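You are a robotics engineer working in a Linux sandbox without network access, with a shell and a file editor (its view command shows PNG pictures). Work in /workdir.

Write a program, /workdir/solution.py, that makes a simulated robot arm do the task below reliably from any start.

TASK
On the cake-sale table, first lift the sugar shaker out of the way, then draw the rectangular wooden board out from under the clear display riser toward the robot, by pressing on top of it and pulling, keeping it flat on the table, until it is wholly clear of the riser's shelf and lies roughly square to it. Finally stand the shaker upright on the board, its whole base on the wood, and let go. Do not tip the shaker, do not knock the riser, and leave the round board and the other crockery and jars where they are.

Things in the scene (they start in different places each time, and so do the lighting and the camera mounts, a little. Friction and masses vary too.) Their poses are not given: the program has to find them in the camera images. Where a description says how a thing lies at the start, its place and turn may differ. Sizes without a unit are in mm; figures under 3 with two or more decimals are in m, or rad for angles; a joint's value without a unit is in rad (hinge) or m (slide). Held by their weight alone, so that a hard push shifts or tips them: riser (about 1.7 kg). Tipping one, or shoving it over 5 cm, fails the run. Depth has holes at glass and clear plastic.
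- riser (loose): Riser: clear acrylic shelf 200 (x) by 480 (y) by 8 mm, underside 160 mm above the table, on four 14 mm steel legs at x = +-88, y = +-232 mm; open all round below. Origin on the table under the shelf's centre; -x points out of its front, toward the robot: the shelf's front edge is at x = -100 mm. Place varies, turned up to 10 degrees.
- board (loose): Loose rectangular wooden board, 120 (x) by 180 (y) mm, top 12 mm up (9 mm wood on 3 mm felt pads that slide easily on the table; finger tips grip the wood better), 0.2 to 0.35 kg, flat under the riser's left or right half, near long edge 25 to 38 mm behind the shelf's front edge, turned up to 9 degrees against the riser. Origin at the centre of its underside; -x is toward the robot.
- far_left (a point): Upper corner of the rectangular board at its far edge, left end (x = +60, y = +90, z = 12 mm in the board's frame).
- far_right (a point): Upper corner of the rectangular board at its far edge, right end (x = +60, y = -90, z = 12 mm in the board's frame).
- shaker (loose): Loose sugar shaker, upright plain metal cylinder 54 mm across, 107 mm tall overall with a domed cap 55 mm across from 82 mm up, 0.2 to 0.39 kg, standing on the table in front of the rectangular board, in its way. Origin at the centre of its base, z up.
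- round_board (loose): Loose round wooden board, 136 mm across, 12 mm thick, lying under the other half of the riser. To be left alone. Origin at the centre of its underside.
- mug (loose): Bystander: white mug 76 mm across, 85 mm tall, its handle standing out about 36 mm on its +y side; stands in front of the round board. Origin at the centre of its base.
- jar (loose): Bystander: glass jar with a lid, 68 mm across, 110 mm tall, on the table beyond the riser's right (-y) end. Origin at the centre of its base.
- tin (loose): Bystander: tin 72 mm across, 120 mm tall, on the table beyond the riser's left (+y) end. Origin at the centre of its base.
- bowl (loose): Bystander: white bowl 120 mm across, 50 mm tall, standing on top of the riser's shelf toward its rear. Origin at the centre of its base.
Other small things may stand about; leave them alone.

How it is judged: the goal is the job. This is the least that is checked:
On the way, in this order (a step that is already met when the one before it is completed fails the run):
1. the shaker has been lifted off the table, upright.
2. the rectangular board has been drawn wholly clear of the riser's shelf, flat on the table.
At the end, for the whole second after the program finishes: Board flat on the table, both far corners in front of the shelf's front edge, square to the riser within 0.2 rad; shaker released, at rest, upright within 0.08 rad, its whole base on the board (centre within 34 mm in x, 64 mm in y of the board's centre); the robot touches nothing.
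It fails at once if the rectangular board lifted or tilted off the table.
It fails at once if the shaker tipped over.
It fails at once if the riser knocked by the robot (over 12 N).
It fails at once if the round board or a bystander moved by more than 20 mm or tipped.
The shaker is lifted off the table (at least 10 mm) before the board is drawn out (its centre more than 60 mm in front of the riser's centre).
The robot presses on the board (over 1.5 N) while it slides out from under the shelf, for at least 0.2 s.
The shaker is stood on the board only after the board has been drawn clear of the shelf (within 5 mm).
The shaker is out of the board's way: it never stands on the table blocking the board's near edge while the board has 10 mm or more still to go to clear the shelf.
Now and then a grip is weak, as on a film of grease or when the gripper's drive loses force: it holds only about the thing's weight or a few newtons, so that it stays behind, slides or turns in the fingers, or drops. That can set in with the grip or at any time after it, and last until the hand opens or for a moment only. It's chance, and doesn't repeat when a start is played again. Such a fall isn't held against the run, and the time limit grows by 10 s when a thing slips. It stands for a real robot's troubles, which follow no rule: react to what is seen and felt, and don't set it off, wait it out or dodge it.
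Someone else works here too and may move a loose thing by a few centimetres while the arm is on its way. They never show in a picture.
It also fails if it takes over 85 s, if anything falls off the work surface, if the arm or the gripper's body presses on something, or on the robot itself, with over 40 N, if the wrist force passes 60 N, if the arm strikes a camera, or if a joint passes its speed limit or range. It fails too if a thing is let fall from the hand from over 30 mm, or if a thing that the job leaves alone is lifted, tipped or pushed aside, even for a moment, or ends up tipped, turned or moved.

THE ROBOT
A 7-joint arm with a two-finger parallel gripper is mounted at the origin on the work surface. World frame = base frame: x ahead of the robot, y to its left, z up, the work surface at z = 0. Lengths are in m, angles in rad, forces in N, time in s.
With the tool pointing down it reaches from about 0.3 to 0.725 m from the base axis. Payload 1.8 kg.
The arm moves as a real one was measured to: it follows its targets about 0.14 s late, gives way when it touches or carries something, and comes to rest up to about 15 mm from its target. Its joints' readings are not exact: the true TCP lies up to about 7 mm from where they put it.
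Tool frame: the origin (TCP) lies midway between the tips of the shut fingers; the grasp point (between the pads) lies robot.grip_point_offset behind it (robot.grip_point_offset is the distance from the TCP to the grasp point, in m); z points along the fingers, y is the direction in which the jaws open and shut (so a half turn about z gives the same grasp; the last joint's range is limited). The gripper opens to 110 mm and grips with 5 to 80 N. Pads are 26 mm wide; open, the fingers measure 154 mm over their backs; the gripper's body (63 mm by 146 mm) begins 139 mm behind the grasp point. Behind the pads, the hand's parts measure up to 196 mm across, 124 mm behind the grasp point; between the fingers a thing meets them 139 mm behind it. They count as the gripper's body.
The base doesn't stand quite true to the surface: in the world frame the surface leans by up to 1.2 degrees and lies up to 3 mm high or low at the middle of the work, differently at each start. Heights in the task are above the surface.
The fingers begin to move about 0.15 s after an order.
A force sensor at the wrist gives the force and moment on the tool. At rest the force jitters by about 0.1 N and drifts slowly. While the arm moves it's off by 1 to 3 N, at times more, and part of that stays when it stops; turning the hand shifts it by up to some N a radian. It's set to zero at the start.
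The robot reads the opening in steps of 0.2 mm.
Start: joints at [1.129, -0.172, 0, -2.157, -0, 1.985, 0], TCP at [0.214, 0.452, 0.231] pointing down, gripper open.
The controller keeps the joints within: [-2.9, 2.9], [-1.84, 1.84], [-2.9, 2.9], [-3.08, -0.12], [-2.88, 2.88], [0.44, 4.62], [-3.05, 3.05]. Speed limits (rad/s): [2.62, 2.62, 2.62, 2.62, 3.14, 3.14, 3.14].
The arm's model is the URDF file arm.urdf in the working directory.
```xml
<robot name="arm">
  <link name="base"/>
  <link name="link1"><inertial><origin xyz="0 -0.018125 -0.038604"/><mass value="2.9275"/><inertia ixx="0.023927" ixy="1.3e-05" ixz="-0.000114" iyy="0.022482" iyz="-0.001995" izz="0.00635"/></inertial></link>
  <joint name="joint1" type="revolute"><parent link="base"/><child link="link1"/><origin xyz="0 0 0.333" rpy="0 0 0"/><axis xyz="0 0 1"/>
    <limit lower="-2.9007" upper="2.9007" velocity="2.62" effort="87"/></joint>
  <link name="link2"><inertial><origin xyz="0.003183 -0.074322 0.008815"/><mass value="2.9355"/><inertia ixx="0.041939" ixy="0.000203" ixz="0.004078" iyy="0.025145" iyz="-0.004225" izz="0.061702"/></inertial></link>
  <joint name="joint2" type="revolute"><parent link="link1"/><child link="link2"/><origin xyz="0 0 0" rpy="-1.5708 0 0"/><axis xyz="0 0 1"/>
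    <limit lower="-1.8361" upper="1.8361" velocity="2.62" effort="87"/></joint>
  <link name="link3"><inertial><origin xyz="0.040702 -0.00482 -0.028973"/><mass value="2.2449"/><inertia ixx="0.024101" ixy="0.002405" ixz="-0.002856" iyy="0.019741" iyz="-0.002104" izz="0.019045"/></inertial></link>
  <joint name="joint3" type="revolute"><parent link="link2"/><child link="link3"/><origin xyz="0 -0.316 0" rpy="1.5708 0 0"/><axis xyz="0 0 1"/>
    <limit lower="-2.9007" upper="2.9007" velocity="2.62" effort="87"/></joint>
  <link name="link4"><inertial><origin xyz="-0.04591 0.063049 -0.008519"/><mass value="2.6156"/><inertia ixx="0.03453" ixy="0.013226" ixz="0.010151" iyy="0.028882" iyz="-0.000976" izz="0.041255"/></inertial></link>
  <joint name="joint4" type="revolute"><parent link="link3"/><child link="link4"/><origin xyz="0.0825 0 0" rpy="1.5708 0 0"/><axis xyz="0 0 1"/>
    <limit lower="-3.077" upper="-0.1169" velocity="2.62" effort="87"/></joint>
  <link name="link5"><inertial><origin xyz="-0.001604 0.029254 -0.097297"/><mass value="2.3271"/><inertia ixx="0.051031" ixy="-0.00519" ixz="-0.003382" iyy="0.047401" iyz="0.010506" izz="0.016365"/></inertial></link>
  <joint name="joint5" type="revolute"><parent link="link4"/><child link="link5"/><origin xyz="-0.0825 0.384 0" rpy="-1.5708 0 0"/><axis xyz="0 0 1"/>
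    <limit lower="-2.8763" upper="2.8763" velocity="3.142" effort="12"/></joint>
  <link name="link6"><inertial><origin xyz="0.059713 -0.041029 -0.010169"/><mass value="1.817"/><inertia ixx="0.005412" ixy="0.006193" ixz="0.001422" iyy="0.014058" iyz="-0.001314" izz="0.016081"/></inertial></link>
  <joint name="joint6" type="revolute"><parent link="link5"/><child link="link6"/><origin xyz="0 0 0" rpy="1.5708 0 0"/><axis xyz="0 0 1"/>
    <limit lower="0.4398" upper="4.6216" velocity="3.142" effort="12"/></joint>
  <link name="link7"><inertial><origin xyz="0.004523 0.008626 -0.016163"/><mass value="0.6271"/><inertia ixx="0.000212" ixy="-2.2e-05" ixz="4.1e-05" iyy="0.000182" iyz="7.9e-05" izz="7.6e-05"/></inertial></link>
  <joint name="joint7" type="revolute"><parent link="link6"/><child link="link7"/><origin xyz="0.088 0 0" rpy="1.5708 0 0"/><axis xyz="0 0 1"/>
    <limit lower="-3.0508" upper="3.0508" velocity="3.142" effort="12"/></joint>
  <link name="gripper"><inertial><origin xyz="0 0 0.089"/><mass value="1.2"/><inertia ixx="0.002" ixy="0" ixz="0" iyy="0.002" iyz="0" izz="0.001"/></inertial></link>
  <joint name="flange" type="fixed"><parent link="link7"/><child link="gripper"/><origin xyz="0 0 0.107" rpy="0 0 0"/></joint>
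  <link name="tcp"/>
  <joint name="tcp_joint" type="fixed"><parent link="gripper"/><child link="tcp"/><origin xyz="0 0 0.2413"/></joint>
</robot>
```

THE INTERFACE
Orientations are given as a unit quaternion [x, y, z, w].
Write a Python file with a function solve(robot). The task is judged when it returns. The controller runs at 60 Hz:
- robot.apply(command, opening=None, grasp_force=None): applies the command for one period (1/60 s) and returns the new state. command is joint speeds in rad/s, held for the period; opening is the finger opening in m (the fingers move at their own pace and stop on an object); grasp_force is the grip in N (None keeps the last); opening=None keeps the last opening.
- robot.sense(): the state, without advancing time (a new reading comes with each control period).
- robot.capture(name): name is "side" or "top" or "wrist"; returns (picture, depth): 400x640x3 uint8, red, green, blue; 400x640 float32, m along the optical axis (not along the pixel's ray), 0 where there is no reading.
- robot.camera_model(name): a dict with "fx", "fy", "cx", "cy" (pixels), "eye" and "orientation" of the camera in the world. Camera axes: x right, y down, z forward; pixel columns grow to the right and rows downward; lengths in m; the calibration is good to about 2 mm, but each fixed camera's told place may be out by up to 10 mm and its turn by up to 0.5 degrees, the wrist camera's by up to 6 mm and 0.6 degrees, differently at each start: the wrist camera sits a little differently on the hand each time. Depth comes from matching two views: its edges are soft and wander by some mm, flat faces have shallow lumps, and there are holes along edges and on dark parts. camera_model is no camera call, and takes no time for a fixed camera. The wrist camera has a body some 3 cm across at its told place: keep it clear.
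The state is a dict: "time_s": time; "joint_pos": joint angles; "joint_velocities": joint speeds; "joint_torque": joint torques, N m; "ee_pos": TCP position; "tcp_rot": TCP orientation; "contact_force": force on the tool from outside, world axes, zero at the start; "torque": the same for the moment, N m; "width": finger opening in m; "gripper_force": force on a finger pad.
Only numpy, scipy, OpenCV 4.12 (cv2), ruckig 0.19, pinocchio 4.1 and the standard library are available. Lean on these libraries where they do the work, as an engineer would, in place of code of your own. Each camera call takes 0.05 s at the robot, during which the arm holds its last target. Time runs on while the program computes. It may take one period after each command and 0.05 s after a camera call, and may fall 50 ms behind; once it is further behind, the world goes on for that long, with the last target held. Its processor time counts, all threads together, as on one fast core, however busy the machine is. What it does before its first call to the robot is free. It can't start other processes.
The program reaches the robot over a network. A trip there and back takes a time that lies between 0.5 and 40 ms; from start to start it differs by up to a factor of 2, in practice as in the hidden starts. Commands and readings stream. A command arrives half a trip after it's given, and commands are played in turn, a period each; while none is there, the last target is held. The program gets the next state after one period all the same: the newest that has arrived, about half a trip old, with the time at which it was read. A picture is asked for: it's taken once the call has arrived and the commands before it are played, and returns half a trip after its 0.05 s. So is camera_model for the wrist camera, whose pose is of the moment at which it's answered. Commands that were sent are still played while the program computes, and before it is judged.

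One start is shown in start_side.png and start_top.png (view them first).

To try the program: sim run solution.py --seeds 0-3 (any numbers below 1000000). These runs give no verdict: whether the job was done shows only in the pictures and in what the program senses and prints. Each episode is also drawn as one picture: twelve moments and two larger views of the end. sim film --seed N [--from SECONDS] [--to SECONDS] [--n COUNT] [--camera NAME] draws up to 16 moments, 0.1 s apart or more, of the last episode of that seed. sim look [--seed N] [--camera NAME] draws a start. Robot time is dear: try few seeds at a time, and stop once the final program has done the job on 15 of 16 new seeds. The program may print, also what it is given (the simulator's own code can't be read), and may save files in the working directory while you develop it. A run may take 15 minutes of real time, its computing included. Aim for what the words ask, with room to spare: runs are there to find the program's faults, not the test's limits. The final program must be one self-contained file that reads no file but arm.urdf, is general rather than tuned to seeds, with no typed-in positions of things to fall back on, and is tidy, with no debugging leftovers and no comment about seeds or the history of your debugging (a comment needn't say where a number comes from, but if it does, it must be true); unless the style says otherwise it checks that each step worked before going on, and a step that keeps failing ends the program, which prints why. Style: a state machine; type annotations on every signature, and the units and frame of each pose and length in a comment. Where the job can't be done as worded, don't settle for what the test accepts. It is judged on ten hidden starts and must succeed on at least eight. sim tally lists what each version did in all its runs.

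View /workdir/start_side.png

View /workdir/start_top.png

```bash
cd /workdir; ls -la; sim --help; sim run --help; sim look --help; sim film --help; nproc; python3 -c "import matplotlib; print(matplotlib.__version__)"; diff <(cat arm.urdf) /dev/null | tail -8
```

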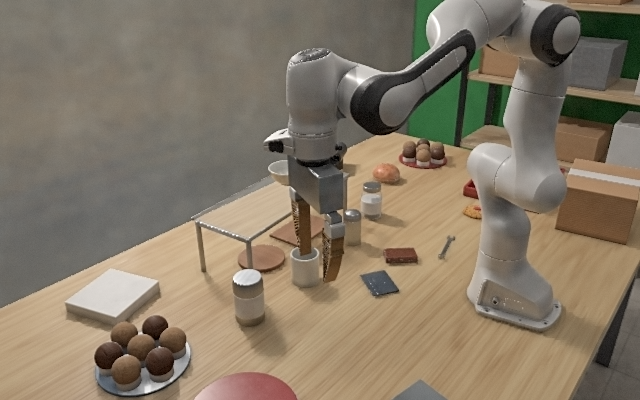

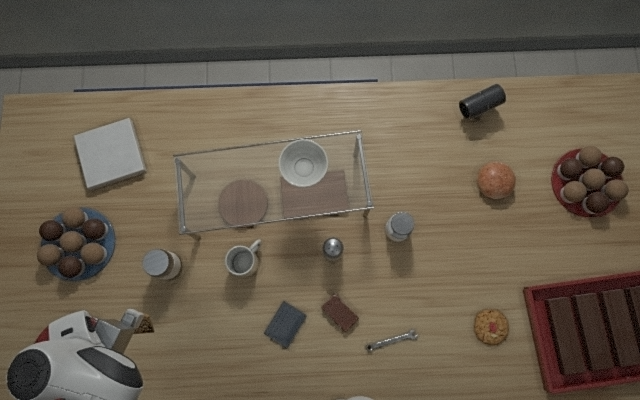

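```text
total 716
drwxr-xr-x  3 agent agent   4096 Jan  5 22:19 .
drwxr-xr-x 23 root  root    4096 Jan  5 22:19 ..
-rw-r--r--  1 agent agent   3548 Jan  1  1970 arm.urdf
drwxr-xr-x  2 agent agent   4096 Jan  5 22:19 pics
-rw-r--r--  1 agent agent 348190 Jan  1  1970 start_side.png
-rw-r--r--  1 agent agent 362674 Jan  1  1970 start_top.png
usage: sim [-h] {run,look,film,tally} ...

positional arguments:
  {run,look,film,tally}

options:
  -h, --help            show this help message and exit
usage: sim run [-h] [--seeds SEEDS] [--film] program

positional arguments:
  program

options:
  -h, --help     show this help message and exit
  --seeds SEEDS
  --film
usage: sim look [-h] [--seed SEED] [--camera CAMERA]

options:
  -h, --help       show this help message and exit
  --seed SEED
  --camera CAMERA
usage: sim film [-h] [--seed SEED] [--from START] [--to STOP] [--n N]
                [--camera CAMERA]

options:
  -h, --help       show this help message and exit
  --seed SEED
  --from START
  --to STOP
  --n N
  --camera CAMERA
4
<   <joint name="joint7" type="revolute"><parent link="link6"/><child link="link7"/><origin xyz="0.088 0 0" rpy="1.5708 0 0"/><axis xyz="0 0 1"/>
<     <limit lower="-3.0508" upper="3.0508" velocity="3.142" effort="12"/></joint>
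<   <link name="gripper"><inertial><origin xyz="0 0 0.089"/><mass value="1.2"/><inertia ixx="0.002" ixy="0" ixz="0" iyy="0.002" iyz="0" izz="0.001"/></inertial></link>
<   <joint name="flange" type="fixed"><parent link="link7"/><child link="gripper"/><origin xyz="0 0 0.107" rpy="0 0 0"/></joint>
<   <link name="tcp"/>
<   <joint name="tcp_joint" type="fixed"><parent link="gripper"/><child link="tcp"/><origin xyz="0 0 0.2413"/></joint>
< </robot>
\ No newline at end of file
Traceback (most recent call last):
  File "<string>", line 1, in <module>
    import matplotlib; print(matplotlib.__version__)
    ^^^^^^^^^^^^^^^^^
ModuleNotFoundError: No module named 'matplotlib'
```

```bash
cd /workdir; ls pics; for s in 1 2 3 4 5 6; do sim look --seed $s --camera top; done; sim look --seed 1 --camera wrist; sim look --seed 1; sim tally; ls pics
```

```text
picture: /workdir/pics/look_1.png
picture: /workdir/pics/look_2.png
picture: /workdir/pics/look_3.png
picture: /workdir/pics/look_4.png
picture: /workdir/pics/look_5.png
picture: /workdir/pics/look_6.png
picture: /workdir/pics/look_7.png
picture: /workdir/pics/look_8.png
no runs yet
look_1.png
look_2.png
look_3.png
look_4.png
look_5.png
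look_6.png
look_7.png
look_8.png
```

```bash
cd /workdir; python3 -c "
import cv2,numpy as np
ims=[cv2.imread(f'pics/look_{i}.png') for i in range(1,9)]
print([i.shape for i in ims])
cv2.imwrite('pics/m.png',np.vstack([np.hstack(ims[i:i+2]) for i in (0,2,4)]))"
```

View /workdir/pics/m.png

View /workdir/pics/look_7.png

```text
[(400, 640, 3), (400, 640, 3), (400, 640, 3), (400, 640, 3), (400, 640, 3), (400, 640, 3), (400, 640, 3), (400, 640, 3)]
```

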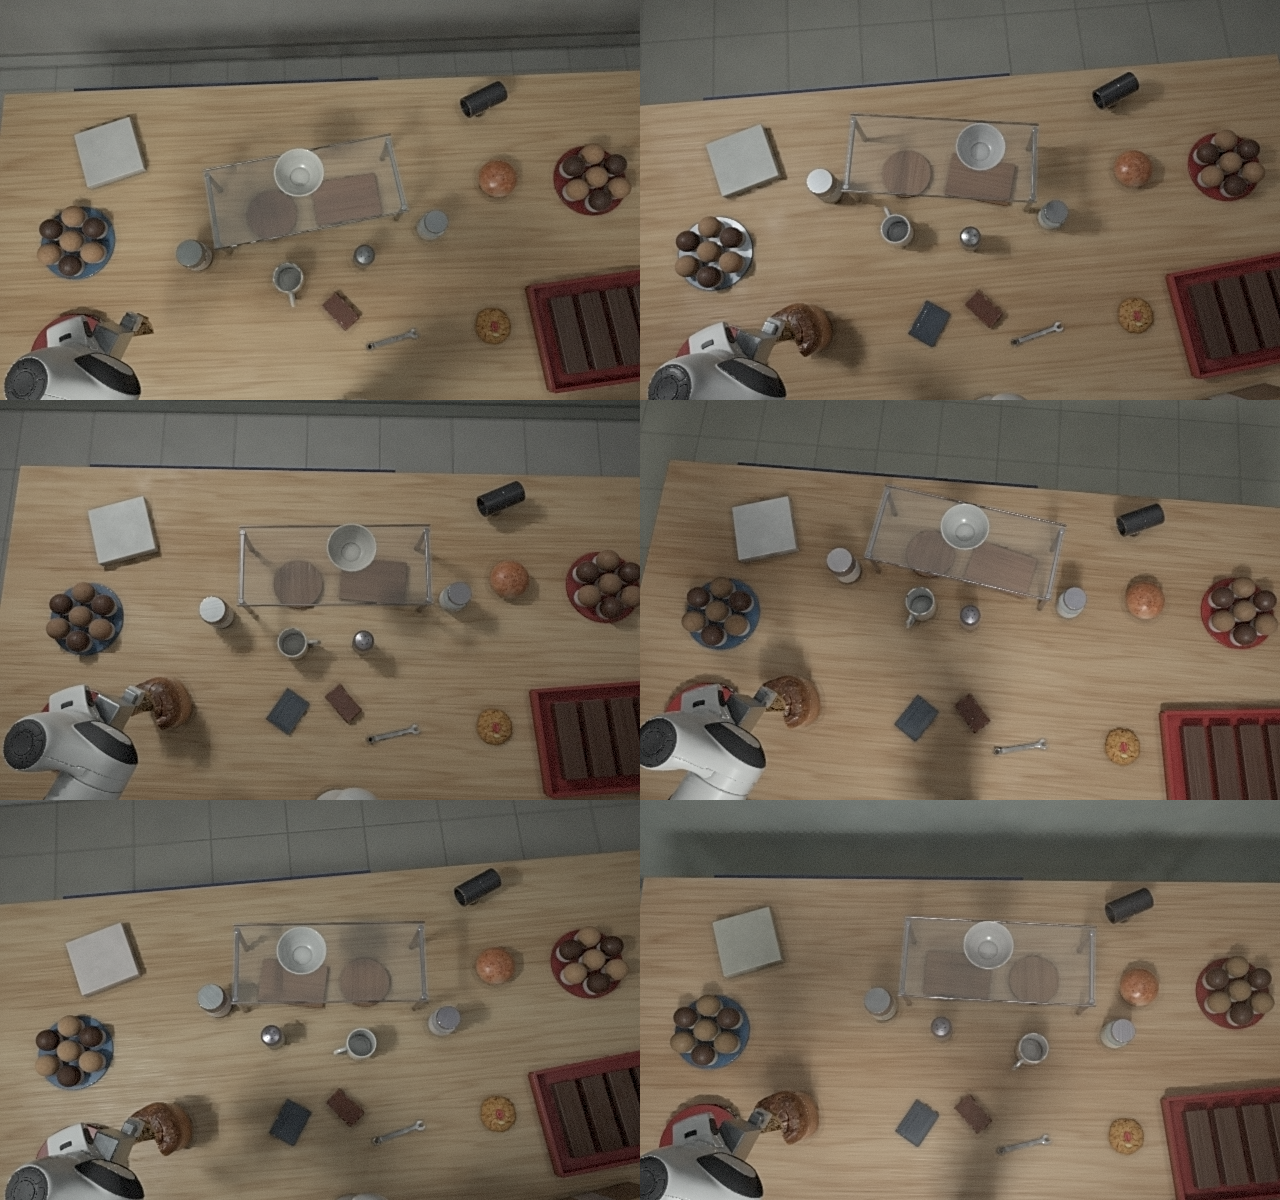

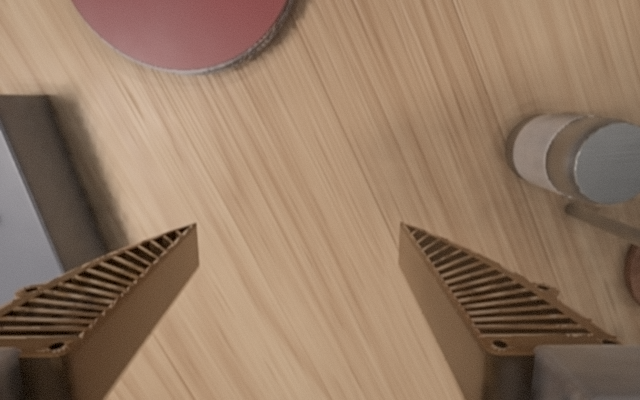

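```bash
cd /workdir; mkdir -p data; cat > probe.py <<'E'
import numpy as np, pickle, time, os
def solve(robot):
    d={}
    for n in ("top","side","wrist"):
        d[n]=(*robot.capture(n), robot.camera_model(n))
    d['top2']=(*robot.capture('top'), robot.camera_model('top'))
    d['s']=robot.sense()
    print(d['s'], robot.grip_point_offset, [x for x in dir(robot) if not x.startswith('_')])
    for n in ("top","side","wrist"): print(n,d[n][2])
    pickle.dump(d,open('data/p_%.5f.pkl'%d['top'][2]['eye'][0],'wb'))
E
sim run probe.py --seeds 0-7; ls data
```

```text
seed 0: ran (1.5 s)
  peaks (forces smoothed over 0.04 s; joint_speed as a share of its limit): {'wrist_N': 0.03, 'joint_speed': 0.0}
  printed:
    {'time_s': 0.2, 'joint_pos': array([ 1.12898753e+00, -1.70800380e-01, -9.23143610e-04, -2.15612936e+00,
            8.80604946e-06,  1.98516097e+00, -2.74331315e-05]), 'joint_velocities': array([ 0.0004149 ,  0.00131629, -0.00114724, -0.00339926,  0.00057014,
           -0.00030408, -0.00127377]), 'joint_torque': array([ -0.03188818, -27.23992845,  -0.17101241,  25.04637868,
             0.71588164,   2.61333425,  -0.04445461]), 'ee_pos': array([0.21428268, 0.45201548, 0.23096165]), 'tcp_rot': array([ 8.45096398e-01,  5.34613940e-01, -1.15118154e-04, -2.47812177e-05]), 'contact_force': array([-0.28469527, -0.0446239 , -0.26845282]), 'torque': array([ 0.00459512,  0.00457382, -0.0005268 ]), 'gripper_force': 0.0, 'width': 0.110547} 0.0189 ['PlanningError', 'apply', 'camera_model', 'capture', 'grip_point_offset', 'sense']
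    top {'fx': 518.7436068201107, 'fy': 518.7436068201107, 'cx': 327.36322342854845, 'cy': 197.60419449195362, 'eye': array([ 0.299577  , -0.00407975,  1.39085175]), 'orientation': array([-0.69345179,  0.71267805, -0.07096833,  0.07860095])}
    side {'fx': 528.0842723386564, 'fy': 528.0842723386564, 'cx': 320.70835961784485, 'cy': 195.70705357350573, 'eye': array([-0.35272187,  1.1250899 ,  0.8008656 ]), 'orientation': array([-0.29123961,  0.79425207, -0.50270898,  0.1778393 ])}
    wrist {'fx': 421.4962924932057, 'fy': 421.4962924932057, 'cx': 318.40341646383035, 'cy': 196.97114746852597, 'eye': array([0.25334464, 0.5169578 , 0.45222011]), 'orientation': array([ 0.96921641, -0.21772226, -0.02592895,  0.11200111])}
seed 1: ran (1.5 s)
  peaks (forces smoothed over 0.04 s; joint_speed as a share of its limit): {'wrist_N': 0.03, 'joint_speed': 0.0}
  printed:
    {'time_s': 0.2, 'joint_pos': array([ 1.12900603e+00, -1.70790659e-01, -9.10472746e-04, -2.15609849e+00,
           -1.62947571e-05,  1.98518318e+00,  1.00303468e-05]), 'joint_velocities': array([ 0.00089159, -0.00101168, -0.00087309, -0.00104592,  0.00203815,
            0.00025511,  0.0008763 ]), 'joint_torque': array([ -0.28969911, -26.69729131,  -0.48921235,  25.1650976 ,
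             0.70498601,   2.66779045,  -0.03528464]), 'ee_pos': array([0.21428385, 0.45203699, 0.23097333]), 'tcp_rot': array([ 8.45095431e-01,  5.34615472e-01, -9.00783983e-05, -2.57454226e-05]), 'contact_force': array([-0.11299687, -0.08803557, -0.13647219]), 'torque': array([-0.00847476, -0.00413551,  0.00185825]), 'gripper_force': 0.0, 'width': 0.110547} 0.0189 ['PlanningError', 'apply', 'camera_model', 'capture', 'grip_point_offset', 'sense']
    top {'fx': 518.7436068201107, 'fy': 518.7436068201107, 'cx': 327.36322342854845, 'cy': 197.60419449195362, 'eye': array([0.29997463, 0.02502984, 1.41056826]), 'orientation': array([-0.68977669,  0.7168911 , -0.06929205,  0.07398565])}
    side {'fx': 528.0842723386564, 'fy': 528.0842723386564, 'cx': 320.70835961784485, 'cy': 195.70705357350573, 'eye': array([-0.33994602,  1.14873113,  0.81411471]), 'orientation': array([-0.27905078,  0.7996611 , -0.50101115,  0.17793428])}
    wrist {'fx': 421.4962924932057, 'fy': 421.4962924932057, 'cx': 318.40341646383035, 'cy': 196.97114746852597, 'eye': array([0.25334339, 0.51696021, 0.45221921]), 'orientation': array([ 0.9692171 , -0.21772081, -0.02592779,  0.11199826])}
seed 2: ran (1.5 s)
  peaks (forces smoothed over 0.04 s; joint_speed as a share of its limit): {'wrist_N': 0.03, 'joint_speed': 0.0}
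  printed:
    {'time_s': 0.2, 'joint_pos': array([ 1.12894320e+00, -1.70829117e-01, -8.93301193e-04, -2.15614823e+00,
           -4.76319124e-05,  1.98517859e+00, -1.98873123e-05]), 'joint_velocities': array([-0.0036894 , -0.00064937, -0.00109769, -0.00308663, -0.00038186,
            0.00103195,  0.00180896]), 'joint_torque': array([  0.0439961 , -27.35361   ,  -0.09957383,  25.01898262,
             0.71670694,   2.58243137,  -0.0331178 ]), 'ee_pos': array([0.21430478, 0.45200612, 0.23096865]), 'tcp_rot': array([ 8.45096332e-01,  5.34614050e-01, -8.83464650e-05, -8.16656657e-06]), 'contact_force': array([-0.1713912 , -0.17392773, -0.27653047]), 'torque': array([-0.0045465 , -0.00287518, -0.00576163]), 'gripper_force': 0.0, 'width': 0.110547} 0.0189 ['PlanningError', 'apply', 'camera_model', 'capture', 'grip_point_offset', 'sense']
    top {'fx': 518.7436068201107, 'fy': 518.7436068201107, 'cx': 327.36322342854845, 'cy': 197.60419449195362, 'eye': array([0.28659933, 0.01889057, 1.41448858]), 'orientation': array([-0.67008136,  0.73402185, -0.0771492 ,  0.07906259])}
    side {'fx': 528.0842723386564, 'fy': 528.0842723386564, 'cx': 320.70835961784485, 'cy': 195.70705357350573, 'eye': array([-0.35884531,  1.14274575,  0.83470719]), 'orientation': array([-0.28471212,  0.79809782, -0.49804889,  0.1841906 ])}
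    wrist {'fx': 421.4962924932057, 'fy': 421.4962924932057, 'cx': 318.40341646383035, 'cy': 196.97114746852597, 'eye': array([0.25334692, 0.51695886, 0.45221557]), 'orientation': array([ 0.96921588, -0.21772425, -0.02592967,  0.11200167])}
seed 3: ran (1.5 s)
  peaks (forces smoothed over 0.04 s; joint_speed as a share of its limit): {'wrist_N': 0.05, 'joint_speed': 0.0}
  printed:
    {'time_s': 0.2, 'joint_pos': array([ 1.12897475e+00, -1.70801833e-01, -1.01137868e-03, -2.15617545e+00,
            3.03930016e-06,  1.98520921e+00, -3.68510756e-05]), 'joint_velocities': array([-5.38496544e-04,  1.51650971e-03, -2.34163713e-04, -1.36436440e-04,
           -8.42574723e-05, -1.00820576e-03, -2.66435125e-04]), 'joint_torque': array([  0.52592989, -27.36285936,   0.4897594 ,  24.99916162,
             0.7403733 ,   2.59360142,  -0.04869347]), 'ee_pos': array([0.21432668, 0.45199158, 0.23094482]), 'tcp_rot': array([ 8.45119919e-01,  5.34576756e-01, -1.16199234e-04, -2.98535599e-05]), 'contact_force': array([ 0.00909517, -0.18531593,  0.09651492]), 'torque': array([-0.00036301,  0.00517659,  0.00162275]), 'gripper_force': 0.0, 'width': 0.110547} 0.0189 ['PlanningError', 'apply', 'camera_model', 'capture', 'grip_point_offset', 'sense']
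    top {'fx': 518.7436068201107, 'fy': 518.7436068201107, 'cx': 327.36322342854845, 'cy': 197.60419449195362, 'eye': array([0.27610893, 0.01384839, 1.40819157]), 'orientation': array([ 0.71111361, -0.69529602,  0.07023394, -0.07712375])}
    side {'fx': 528.0842723386564, 'fy': 528.0842723386564, 'cx': 320.70835961784485, 'cy': 195.70705357350573, 'eye': array([-0.38903886,  1.15712814,  0.77354395]), 'orientation': array([-0.27749813,  0.78641079, -0.51917574,  0.18710801])}
    wrist {'fx': 421.4962924932057, 'fy': 421.4962924932057, 'cx': 318.40341646383035, 'cy': 196.97114746852597, 'eye': array([0.25338171, 0.51693982, 0.45221828]), 'orientation': array([ 0.9692089 , -0.21775517, -0.0259389 ,  0.11199988])}
seed 4: ran (1.5 s)
  peaks (forces smoothed over 0.04 s; joint_speed as a share of its limit): {'wrist_N': 0.04, 'joint_speed': 0.0}
  printed:
    {'time_s': 0.2, 'joint_pos': array([ 1.12902891e+00, -1.70824639e-01, -8.58985757e-04, -2.15616285e+00,
            2.12995311e-05,  1.98520051e+00,  5.87465835e-06]), 'joint_velocities': array([ 9.72044864e-04,  7.07687770e-04,  8.00345586e-04, -2.14280464e-03,
            1.13278806e-03, -1.52749369e-03,  7.18761606e-05]), 'joint_torque': array([ -0.14025803, -26.7107234 ,  -0.321782  ,  25.16309407,
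             0.71427344,   2.65950136,  -0.04164773]), 'ee_pos': array([0.21423403, 0.45204068, 0.23096144]), 'tcp_rot': array([ 8.45078686e-01,  5.34641938e-01, -1.02456149e-04, -3.31112747e-05]), 'contact_force': array([ 0.15827665, -0.05584907, -0.20519972]), 'torque': array([-0.00494181,  0.00237104,  0.00053795]), 'gripper_force': 0.0, 'width': 0.110547} 0.0189 ['PlanningError', 'apply', 'camera_model', 'capture', 'grip_point_offset', 'sense']
    top {'fx': 518.7436068201107, 'fy': 518.7436068201107, 'cx': 327.36322342854845, 'cy': 197.60419449195362, 'eye': array([0.29510137, 0.01478084, 1.414047  ]), 'orientation': array([ 0.72943036, -0.67609823,  0.0728351 , -0.07428044])}
    side {'fx': 528.0842723386564, 'fy': 528.0842723386564, 'cx': 320.70835961784485, 'cy': 195.70705357350573, 'eye': array([-0.32822229,  1.12222151,  0.82468482]), 'orientation': array([-0.28512282,  0.8002031 , -0.50011711,  0.16811561])}
    wrist {'fx': 421.4962924932057, 'fy': 421.4962924932057, 'cx': 318.40341646383035, 'cy': 196.97114746852597, 'eye': array([0.25334346, 0.51695918, 0.4522191 ]), 'orientation': array([ 0.96921705, -0.21772103, -0.02592789,  0.11199825])}
seed 5: ran (1.5 s)
  peaks (forces smoothed over 0.04 s; joint_speed as a share of its limit): {'wrist_N': 0.04, 'joint_speed': 0.0}
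  printed:
    {'time_s': 0.2, 'joint_pos': array([ 1.12898481e+00, -1.70818999e-01, -8.96957693e-04, -2.15616045e+00,
           -2.58000490e-06,  1.98514124e+00,  2.33621340e-06]), 'joint_velocities': array([-0.00091834, -0.00271374,  0.00034373,  0.00125565, -0.00092675,
            0.00118257, -0.00240866]), 'joint_torque': array([ -0.1111346 , -27.39488524,  -0.25762558,  25.01137275,
             0.70195715,   2.59512565,  -0.03495098]), 'ee_pos': array([0.21426775, 0.45200235, 0.23095453]), 'tcp_rot': array([ 8.45096959e-01,  5.34613051e-01, -1.24754428e-04, -9.89278216e-06]), 'contact_force': array([-0.0657533 , -0.10998779,  0.19604678]), 'torque': array([-0.00294873, -0.00055824,  0.00530654]), 'gripper_force': 0.0, 'width': 0.110547} 0.0189 ['PlanningError', 'apply', 'camera_model', 'capture', 'grip_point_offset', 'sense']
    top {'fx': 518.7436068201107, 'fy': 518.7436068201107, 'cx': 327.36322342854845, 'cy': 197.60419449195362, 'eye': array([0.28918804, 0.01002695, 1.3959107 ]), 'orientation': array([-0.66729483,  0.73741664, -0.07045671,  0.07726681])}
    side {'fx': 528.0842723386564, 'fy': 528.0842723386564, 'cx': 320.70835961784485, 'cy': 195.70705357350573, 'eye': array([-0.37218436,  1.13010106,  0.82677606]), 'orientation': array([-0.27188357,  0.79957636, -0.49930327,  0.19352833])}
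    wrist {'fx': 421.4962924932057, 'fy': 421.4962924932057, 'cx': 318.40341646383035, 'cy': 196.97114746852597, 'eye': array([0.25334362, 0.51696063, 0.45221696]), 'orientation': array([ 0.96921657, -0.21772121, -0.02592877,  0.11200182])}
seed 6: ran (1.5 s)
  peaks (forces smoothed over 0.04 s; joint_speed as a share of its limit): {'wrist_N': 0.04, 'joint_speed': 0.0}
  printed:
    {'time_s': 0.2, 'joint_pos': array([ 1.12896616e+00, -1.70825752e-01, -8.91735210e-04, -2.15616179e+00,
           -2.00595363e-05,  1.98521354e+00,  2.45981972e-05]), 'joint_velocities': array([-7.91071910e-04, -1.83316000e-03,  3.73741673e-03, -1.98816580e-04,
           -9.92198155e-04, -7.44934963e-05, -8.36490964e-04]), 'joint_torque': array([ -0.30071786, -26.85150836,  -0.48708293,  25.12392124,
             0.69562456,   2.65280484,  -0.0435778 ]), 'ee_pos': array([0.21428925, 0.45202015, 0.23096363]), 'tcp_rot': array([ 8.45104642e-01,  5.34600913e-01, -8.74047082e-05, -2.35324148e-05]), 'contact_force': array([ 0.07152981, -0.11345673, -0.299123  ]), 'torque': array([-0.00206421,  0.00620633,  0.00626873]), 'gripper_force': 0.0, 'width': 0.110547} 0.0189 ['PlanningError', 'apply', 'camera_model', 'capture', 'grip_point_offset', 'sense']
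    top {'fx': 518.7436068201107, 'fy': 518.7436068201107, 'cx': 327.36322342854845, 'cy': 197.60419449195362, 'eye': array([0.33409492, 0.00413695, 1.40766452]), 'orientation': array([ 0.70911205, -0.69896127,  0.06604278, -0.06520428])}
    side {'fx': 528.0842723386564, 'fy': 528.0842723386564, 'cx': 320.70835961784485, 'cy': 195.70705357350573, 'eye': array([-0.34290842,  1.13542473,  0.82120432]), 'orientation': array([-0.29081828,  0.79068327, -0.51153495,  0.1690464 ])}
    wrist {'fx': 421.4962924932057, 'fy': 421.4962924932057, 'cx': 318.40341646383035, 'cy': 196.97114746852597, 'eye': array([0.25334321, 0.51696013, 0.45221935]), 'orientation': array([ 0.9692171 , -0.21772062, -0.02592788,  0.11199863])}
seed 7: ran (1.5 s)
  peaks (forces smoothed over 0.04 s; joint_speed as a share of its limit): {'wrist_N': 0.04, 'joint_speed': 0.0}
  printed:
    {'time_s': 0.2, 'joint_pos': array([ 1.12901314e+00, -1.70831421e-01, -9.10430780e-04, -2.15616258e+00,
            5.91284863e-06,  1.98520399e+00,  4.95873293e-05]), 'joint_velocities': array([ 0.00057166,  0.00311927,  0.00194458,  0.00126207, -0.00330325,
            0.00039608, -0.00039484]), 'joint_torque': array([  0.15332733, -27.48478861,   0.02969168,  24.98813766,
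             0.71628506,   2.58339409,  -0.03646526]), 'ee_pos': array([0.21426808, 0.45202678, 0.23096526]), 'tcp_rot': array([ 8.45106482e-01,  5.34598003e-01, -9.65830710e-05, -3.36728527e-05]), 'contact_force': array([-0.03194523, -0.30095545,  0.05484937]), 'torque': array([ 0.00325703, -0.00541144, -0.00464575]), 'gripper_force': 0.0, 'width': 0.110547} 0.0189 ['PlanningError', 'apply', 'camera_model', 'capture', 'grip_point_offset', 'sense']
    top {'fx': 518.7436068201107, 'fy': 518.7436068201107, 'cx': 327.36322342854845, 'cy': 197.60419449195362, 'eye': array([ 0.25940606, -0.01063585,  1.38952159]), 'orientation': array([ 0.73590021, -0.66648943,  0.07717534, -0.09103122])}
    side {'fx': 528.0842723386564, 'fy': 528.0842723386564, 'cx': 320.70835961784485, 'cy': 195.70705357350573, 'eye': array([-0.38003398,  1.11868553,  0.81895741]), 'orientation': array([-0.27622061,  0.80319387, -0.49017292,  0.19573526])}
    wrist {'fx': 421.4962924932057, 'fy': 421.4962924932057, 'cx': 318.40341646383035, 'cy': 196.97114746852597, 'eye': array([0.25335124, 0.51695267, 0.45221637]), 'orientation': array([ 0.9692148 , -0.21772879, -0.02593115,  0.11200188])}
8 run
p_0.25941.pkl
p_0.27611.pkl
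p_0.28660.pkl
p_0.28919.pkl
p_0.29510.pkl
p_0.29958.pkl
p_0.29997.pkl
p_0.33409.pkl
```

```bash
cd /workdir/data; i=0; for f in 29958 29997 28660 27611 29510 28919 33409 25941; do mv p_0.$f.pkl s$i.pkl; i=$((i+1)); done; cd ..; cat > v.py <<'E'
import numpy as np,cv2,pickle
from scipy.spatial.transform import Rotation as Ro
def cloud(d,m):
    v,u=np.mgrid[:400,:640]
    P=np.stack([(u-m['cx'])/m['fx']*d,(v-m['cy'])/m['fy']*d,d],-1)
    return P@Ro.from_quat(m['orientation']).as_matrix().T+m['eye']
def height(d,m):
    P=cloud(d,m); ok=(d>0)&(abs(P[...,2])<.04)&(P[...,0]>.1)&(P[...,0]<.85)&(abs(P[...,1])<.6)
    Q=P[ok]
    for t in (.02,.01,.005,.004,.004):
        A=np.c_[Q[:,:2],np.ones(len(Q))]; c=np.linalg.lstsq(A,Q[:,2],rcond=None)[0]
        h=P[...,2]-P[...,:2]@c[:2]-c[2]; Q=P[ok&(abs(h)<t)]
    print(c.round(4),h[ok&(abs(h)<.01)].std())
    return P,h
def col(h,d,lo,hi):
    im=cv2.applyColorMap(np.clip((h-lo)/(hi-lo)*255,0,255).astype(np.uint8),cv2.COLORMAP_TURBO); im[d==0]=0; return im
if __name__=='__main__':
    rows=[]
    for s in range(8):
        D=pickle.load(open(f'data/s{s}.pkl','rb'))
        for n in ('side','wrist','top'):
            im,d,m=D[n]; P,h=height(d,m)
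        c=lambda a: cv2.resize(a[90:370,130:490],None,fx=1.7,fy=1.7,interpolation=cv2.INTER_NEAREST)
        rows.append(np.hstack([c(im[...,::-1]),c(col(h,d,-.02,.22)),c(col(h,d,-.01,.025))]))
    cv2.imwrite('pics/m.png',np.vstack([rows[0],rows[4],rows[6]]))
    rows=[]
    for n in ('side','wrist'):
        im,d,m=D[n]; P,h=height(d,m); rows.append(np.hstack([im[...,::-1],col(h,d,-.02,.22),col(h,d,-.01,.025)]))
    cv2.imwrite('pics/m2.png',np.vstack(rows))
    s=D['s'];R=Ro.from_quat(s['tcp_rot']).as_matrix()
    print(R.T@(m['eye']-s['ee_pos']),R.T@Ro.from_quat(m['orientation']).as_matrix())
E
python3 v.py
```

View /workdir/pics/m.png

View /workdir/pics/m2.png

```text
[-0.0053  0.0143 -0.0136] 0.0037895369681779662
[-0.0105  0.0226  0.0037] 0.0014552010693812567
[-0.004   0.0121  0.0029] 0.003898325276059212
[-0.018  -0.0029  0.0074] 0.0035971477494117395
[-0.0209  0.0074  0.0094] 0.0011727833460642328
[-0.0195  0.0067  0.0131] 0.0039052099872378906
[ 0.011   0.0159 -0.0058] 0.0037792514969224233
[ 0.0062  0.022  -0.003 ] 0.0014527779227316918
[0.006  0.0145 0.0005] 0.0039368448526067995
[ 0.0215 -0.0034 -0.0067] 0.003801059328097113
[ 0.0128  0.015  -0.0122] 0.001585554878797522
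[ 0.0175 -0.0001 -0.0044] 0.0039743721361884
[-0.0117  0.0012 -0.0014] 0.003950624950108055
[-0.0164  0.0045  0.0056] 0.0013229166987011247
[-0.0163 -0.0033  0.001 ] 0.003942439002572218
[ 0.0014  0.0183 -0.0032] 0.00389856997884122
[-0.0012  0.0271 -0.0039] 0.0013588612716738337
[-0.0016  0.0167 -0.001 ] 0.0039254306279042596
[-0.0079 -0.      0.0151] 0.003682361354302544
[-0.0203  0.012   0.0159] 0.0014416403253433715
[-0.0128 -0.0042  0.0139] 0.003929330898328294
[ 0.01    0.0157 -0.0092] 0.0036457166153301395
[ 0.007   0.0195 -0.001 ] 0.0014743213548421424
[ 0.0145  0.0153 -0.0096] 0.003910002782919911
[ 0.01    0.0157 -0.0092] 0.0036457166153301395
[ 0.007   0.0195 -0.001 ] 0.0014743213548421424
[ 0.07538149  0.0074646  -0.2212619 ] [[ 6.07519744e-04 -9.73596062e-01 -2.28276889e-01]
 [ 9.99998926e-01  8.95861435e-04 -1.15950447e-03]
 [ 1.33339345e-03 -2.28275940e-01  9.73595561e-01]]
```

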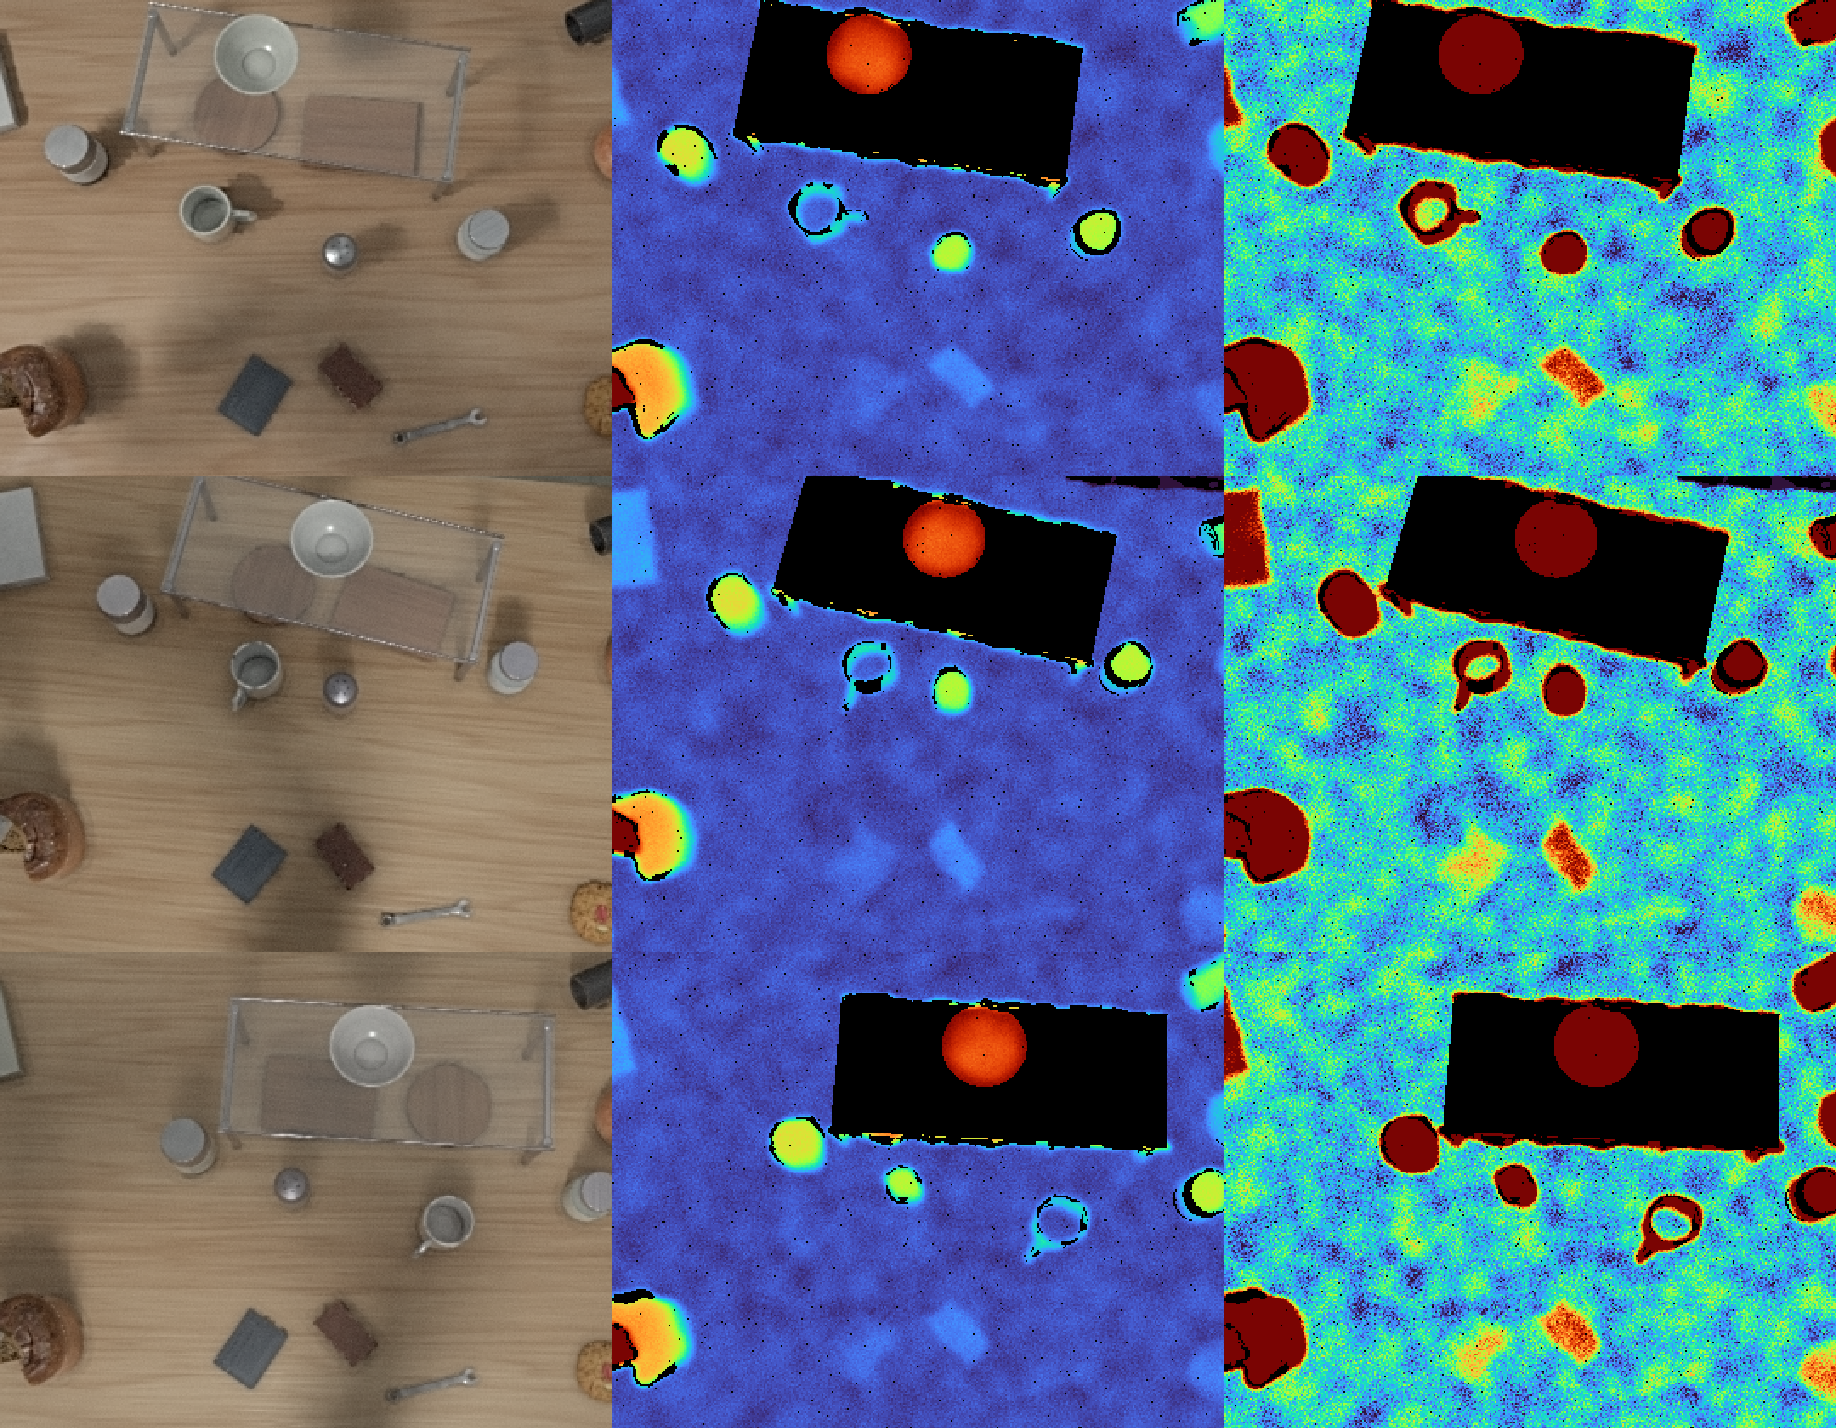

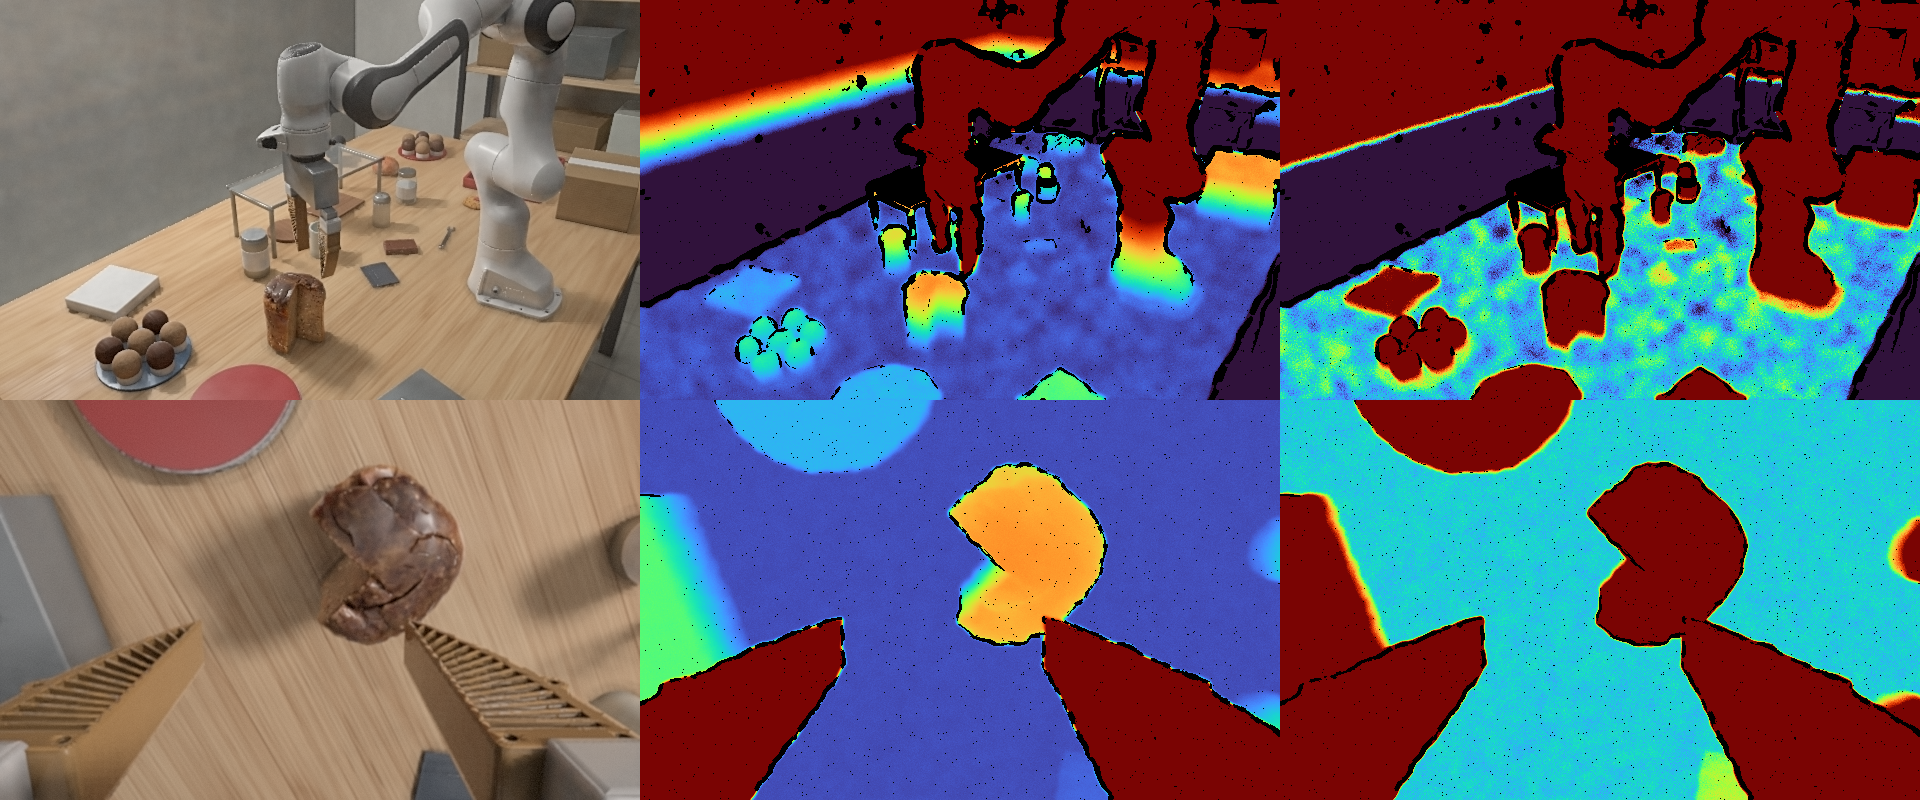

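```bash
cd /workdir; cat > v2.py <<'E'
from v import *
import v,io,contextlib
from scipy import ndimage as ni
np.set_printoptions(precision=3,suppress=True,linewidth=170)
for s in range(8):
    D=pickle.load(open(f'data/s{s}.pkl','rb'))
    im,d,m=D['top']
    with contextlib.redirect_stdout(io.StringIO()): P,h=height(d,m)
    hole=cv2.morphologyEx((d==0).astype(np.uint8),cv2.MORPH_OPEN,np.ones((7,7)))
    cs,_=cv2.findContours(hole,cv2.RETR_EXTERNAL,cv2.CHAIN_APPROX_NONE)
    c=max(cs,key=cv2.contourArea)[:,0]
    ray=cloud(np.ones_like(d),m)[c[:,1],c[:,0]]-m['eye']
    z0=np.median((P[...,2]-h)[150:250,200:400][d[150:250,200:400]>0])
    Q=m['eye']+ray*((z0+.164-m['eye'][2])/ray[:,2:])
    (cx,cy),(w,l),a=cv2.minAreaRect(Q[:,:2].astype(np.float32))
    a=(a+45)%90-45; print(s,np.array([cx,cy,w,l,a]),len(cs),sorted([cv2.contourArea(c) for c in cs])[-3:]); a=np.radians(a); R=np.array([[np.cos(a),-np.sin(a)],[np.sin(a),np.cos(a)]])
    L,n=ni.label((h>.085)&(h<.14)&(d>0))
    for i in range(1,n+1):
        p=P[L==i]
        if len(p)>100 and .3<p[:,0].mean()<.8: print('    ',len(p),p.mean(0)[:2],(p.mean(0)[:2]-[cx,cy])@R,np.percentile(h[L==i],[50,90]),2*np.sqrt(2*p[:,:2].var(0).sum()))
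for s in range(8):
    D=pickle.load(open(f'data/s{s}.pkl','rb'))
    im,d,m=D['wrist'];st=D['s']
    T=(cloud(d,m)-st['ee_pos'])@Ro.from_quat(st['tcp_rot']).as_matrix()*1000
    print('seed',s)
    for sg in (1,-1):
        p=T[(d>0)&(T[...,2]<15)&(T[...,2]>-100)&(sg*T[...,1]>35)&(abs(T[...,0])<30)]
        o=[np.percentile(p[:,2],99.9)]
        for z in (-15,-30,-50,-70,-90):
            q=p[abs(p[:,2]-z)<4]
            o+=[np.percentile(q[:,0],2),np.percentile(q[:,0],85),sg*np.percentile(sg*q[:,1],15)]
        print(np.round(o,1))
E
python3 v2.py
```

```text
0 [  0.704   0.06    0.483   0.22  -10.355] 18 [131.0, 140.0, 13493.5]
     536 [0.636 0.399] [-0.129  0.322] [0.116 0.122] 0.06788665708127493
     352 [ 0.501 -0.212] [-0.152 -0.304] [0.107 0.112] 0.05441324340177608
     293 [0.475 0.005] [-0.216 -0.095] [0.103 0.109] 0.04917486421302244
1 [0.58  0.085 0.215 0.478 9.462] 15 [130.5, 182.0, 13566.0]
     419 [ 0.496 -0.242] [-0.137 -0.309] [0.107 0.111] 0.06015905789669947
     632 [0.436 0.374] [-0.095  0.309] [0.116 0.121] 0.0701486453293861
     250 [ 0.419 -0.059] [-0.182 -0.115] [0.101 0.107] 0.04546103145308132
2 [ 0.678  0.066  0.483  0.22  -8.372] 17 [137.0, 222.0, 13102.0]
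     547 [0.647 0.38 ] [-0.076  0.307] [0.115 0.121] 0.06963704739551103
     386 [ 0.522 -0.212] [-0.115 -0.298] [0.108 0.113] 0.058990097733063206
     198 [0.478 0.013] [-0.191 -0.081] [0.103 0.109] 0.040987776910482214
3 [0.623 0.013 0.22  0.481 2.023] 19 [88.0, 172.0, 13529.0]
     397 [ 0.57  -0.304] [-0.065 -0.315] [0.108 0.112] 0.05989150897412552
     538 [0.508 0.317] [-0.104  0.308] [0.113 0.12 ] 0.06823499706859057
     218 [ 0.442 -0.062] [-0.184 -0.068] [0.103 0.109] 0.04225283608735736
4 [ 0.708  0.043  0.482  0.217 -9.209] 14 [113.0, 173.0, 12532.0]
     574 [0.64  0.364] [-0.118  0.306] [0.116 0.124] 0.07247274239248448
     348 [ 0.588 -0.249] [-0.071 -0.308] [0.107 0.112] 0.056069409132807085
     304 [0.529 0.019] [-0.173 -0.053] [0.101 0.107] 0.0514326143720755
5 [ 0.642 -0.004  0.479  0.214 -5.275] 16 [176.0, 196.0, 13285.5]
     560 [0.587 0.301] [-0.082  0.298] [0.117 0.123] 0.06865335809573327
     386 [ 0.481 -0.286] [-0.134 -0.296] [0.105 0.11 ] 0.057749453849489873
     286 [0.484 0.159] [-0.172  0.148] [0.103 0.11 ] 0.048098559920002545
6 [ 0.662 -0.07   0.48   0.215 -2.726] 13 [125.0, 140.0, 13445.5]
     608 [0.563 0.229] [-0.113  0.294] [0.117 0.123] 0.07027462876697183
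     208 [0.506 0.07 ] [-0.163  0.132] [0.103 0.108] 0.04244258503767369
     373 [ 0.499 -0.38 ] [-0.148 -0.318] [0.109 0.114] 0.05701570390471598
7 [ 0.617 -0.004  0.482  0.223 -5.408] 17 [99.0, 116.5, 13675.0]
     608 [0.529 0.311] [-0.117  0.305] [0.116 0.121] 0.07018279661828647
     383 [ 0.438 -0.293] [-0.15  -0.304] [0.11  0.114] 0.056369357203837143
     267 [ 0.413 -0.104] [-0.193 -0.119] [0.101 0.108] 0.04642550676666633
seed 0
[ 10.2 -17.8   8.8  56.  -20.3   8.8  56.4 -18.4   9.1  57.2 -16.3   9.7  57.5 -13.4   9.8  57.3]
[ 10.  -19.3   8.4 -53.2 -18.8   8.2 -53.  -16.4   8.5 -53.2 -15.1   8.7 -53.  -14.9   9.2 -52.6]
seed 1
[ 12.4 -15.6   9.6  50.8 -14.8   9.8  51.  -17.7   9.9  51.3 -12.5  10.4  52.  -12.5  10.4  51.6]
[ 11.5 -17.6   9.1 -59.  -18.4   8.9 -58.9 -14.7   9.3 -58.8 -14.    9.7 -58.7 -14.2   9.8 -58.7]
seed 2
[  9.7 -20.4   7.9  56.2 -15.9   7.8  56.2 -17.5   8.3  56.2 -17.1   8.4  56.  -14.6   8.4  55.9]
[ 10.4 -20.3   8.2 -53.1 -18.5   8.2 -53.3 -15.5   8.5 -53.4 -15.8   8.6 -53.2 -14.5   8.8 -53.5]
seed 3
[  7.5 -17.7  12.4  54.9 -14.   12.   55.3 -13.7  12.6  55.4 -10.8  12.9  55.6 -10.5  12.9  55.7]
[ 11.1 -17.4  11.2 -54.7 -16.2  11.9 -54.6 -12.6  11.5 -54.8 -11.6  12.3 -54.7 -11.1  12.7 -54.7]
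seed 4
[ 12.6 -15.6  13.4  55.3 -13.4  13.9  55.  -11.3  14.1  55.5 -11.3  14.7  55.6  -9.5  14.8  55.4]
[ 12.4 -15.2  12.6 -54.8 -12.6  12.6 -54.6 -12.8  12.7 -54.8 -11.   13.3 -54.6 -10.8  13.4 -54.3]
seed 5
[ 13.7 -14.1  16.6  56.4 -13.5  16.3  56.1  -9.8  16.7  56.6  -6.9  16.9  56.9  -7.2  17.   56.7]
[ 12.1 -11.1  16.1 -52.7 -11.1  16.6 -53.   -7.2  16.8 -53.1  -7.5  17.3 -53.   -6.5  17.4 -53. ]
seed 6
[ 11.9 -18.3  11.4  57.1 -14.9  11.3  56.7 -13.7  11.9  57.  -12.9  12.4  57.2 -11.6  12.6  57.3]
[  7.9 -13.7  11.  -52.6 -15.2  10.9 -52.2 -12.9  11.5 -52.8 -13.   11.8 -52.5 -11.6  12.1 -52.6]
seed 7
[ 11.3 -19.5  11.8  53.6 -17.6  11.9  53.6 -13.7  12.2  53.7 -13.4  12.8  54.  -11.2  13.2  54. ]
[ 10.5 -17.8  10.8 -56.3 -16.   10.7 -56.1 -14.4  11.2 -56.2 -12.6  11.6 -56.3 -11.7  11.9 -56. ]
```

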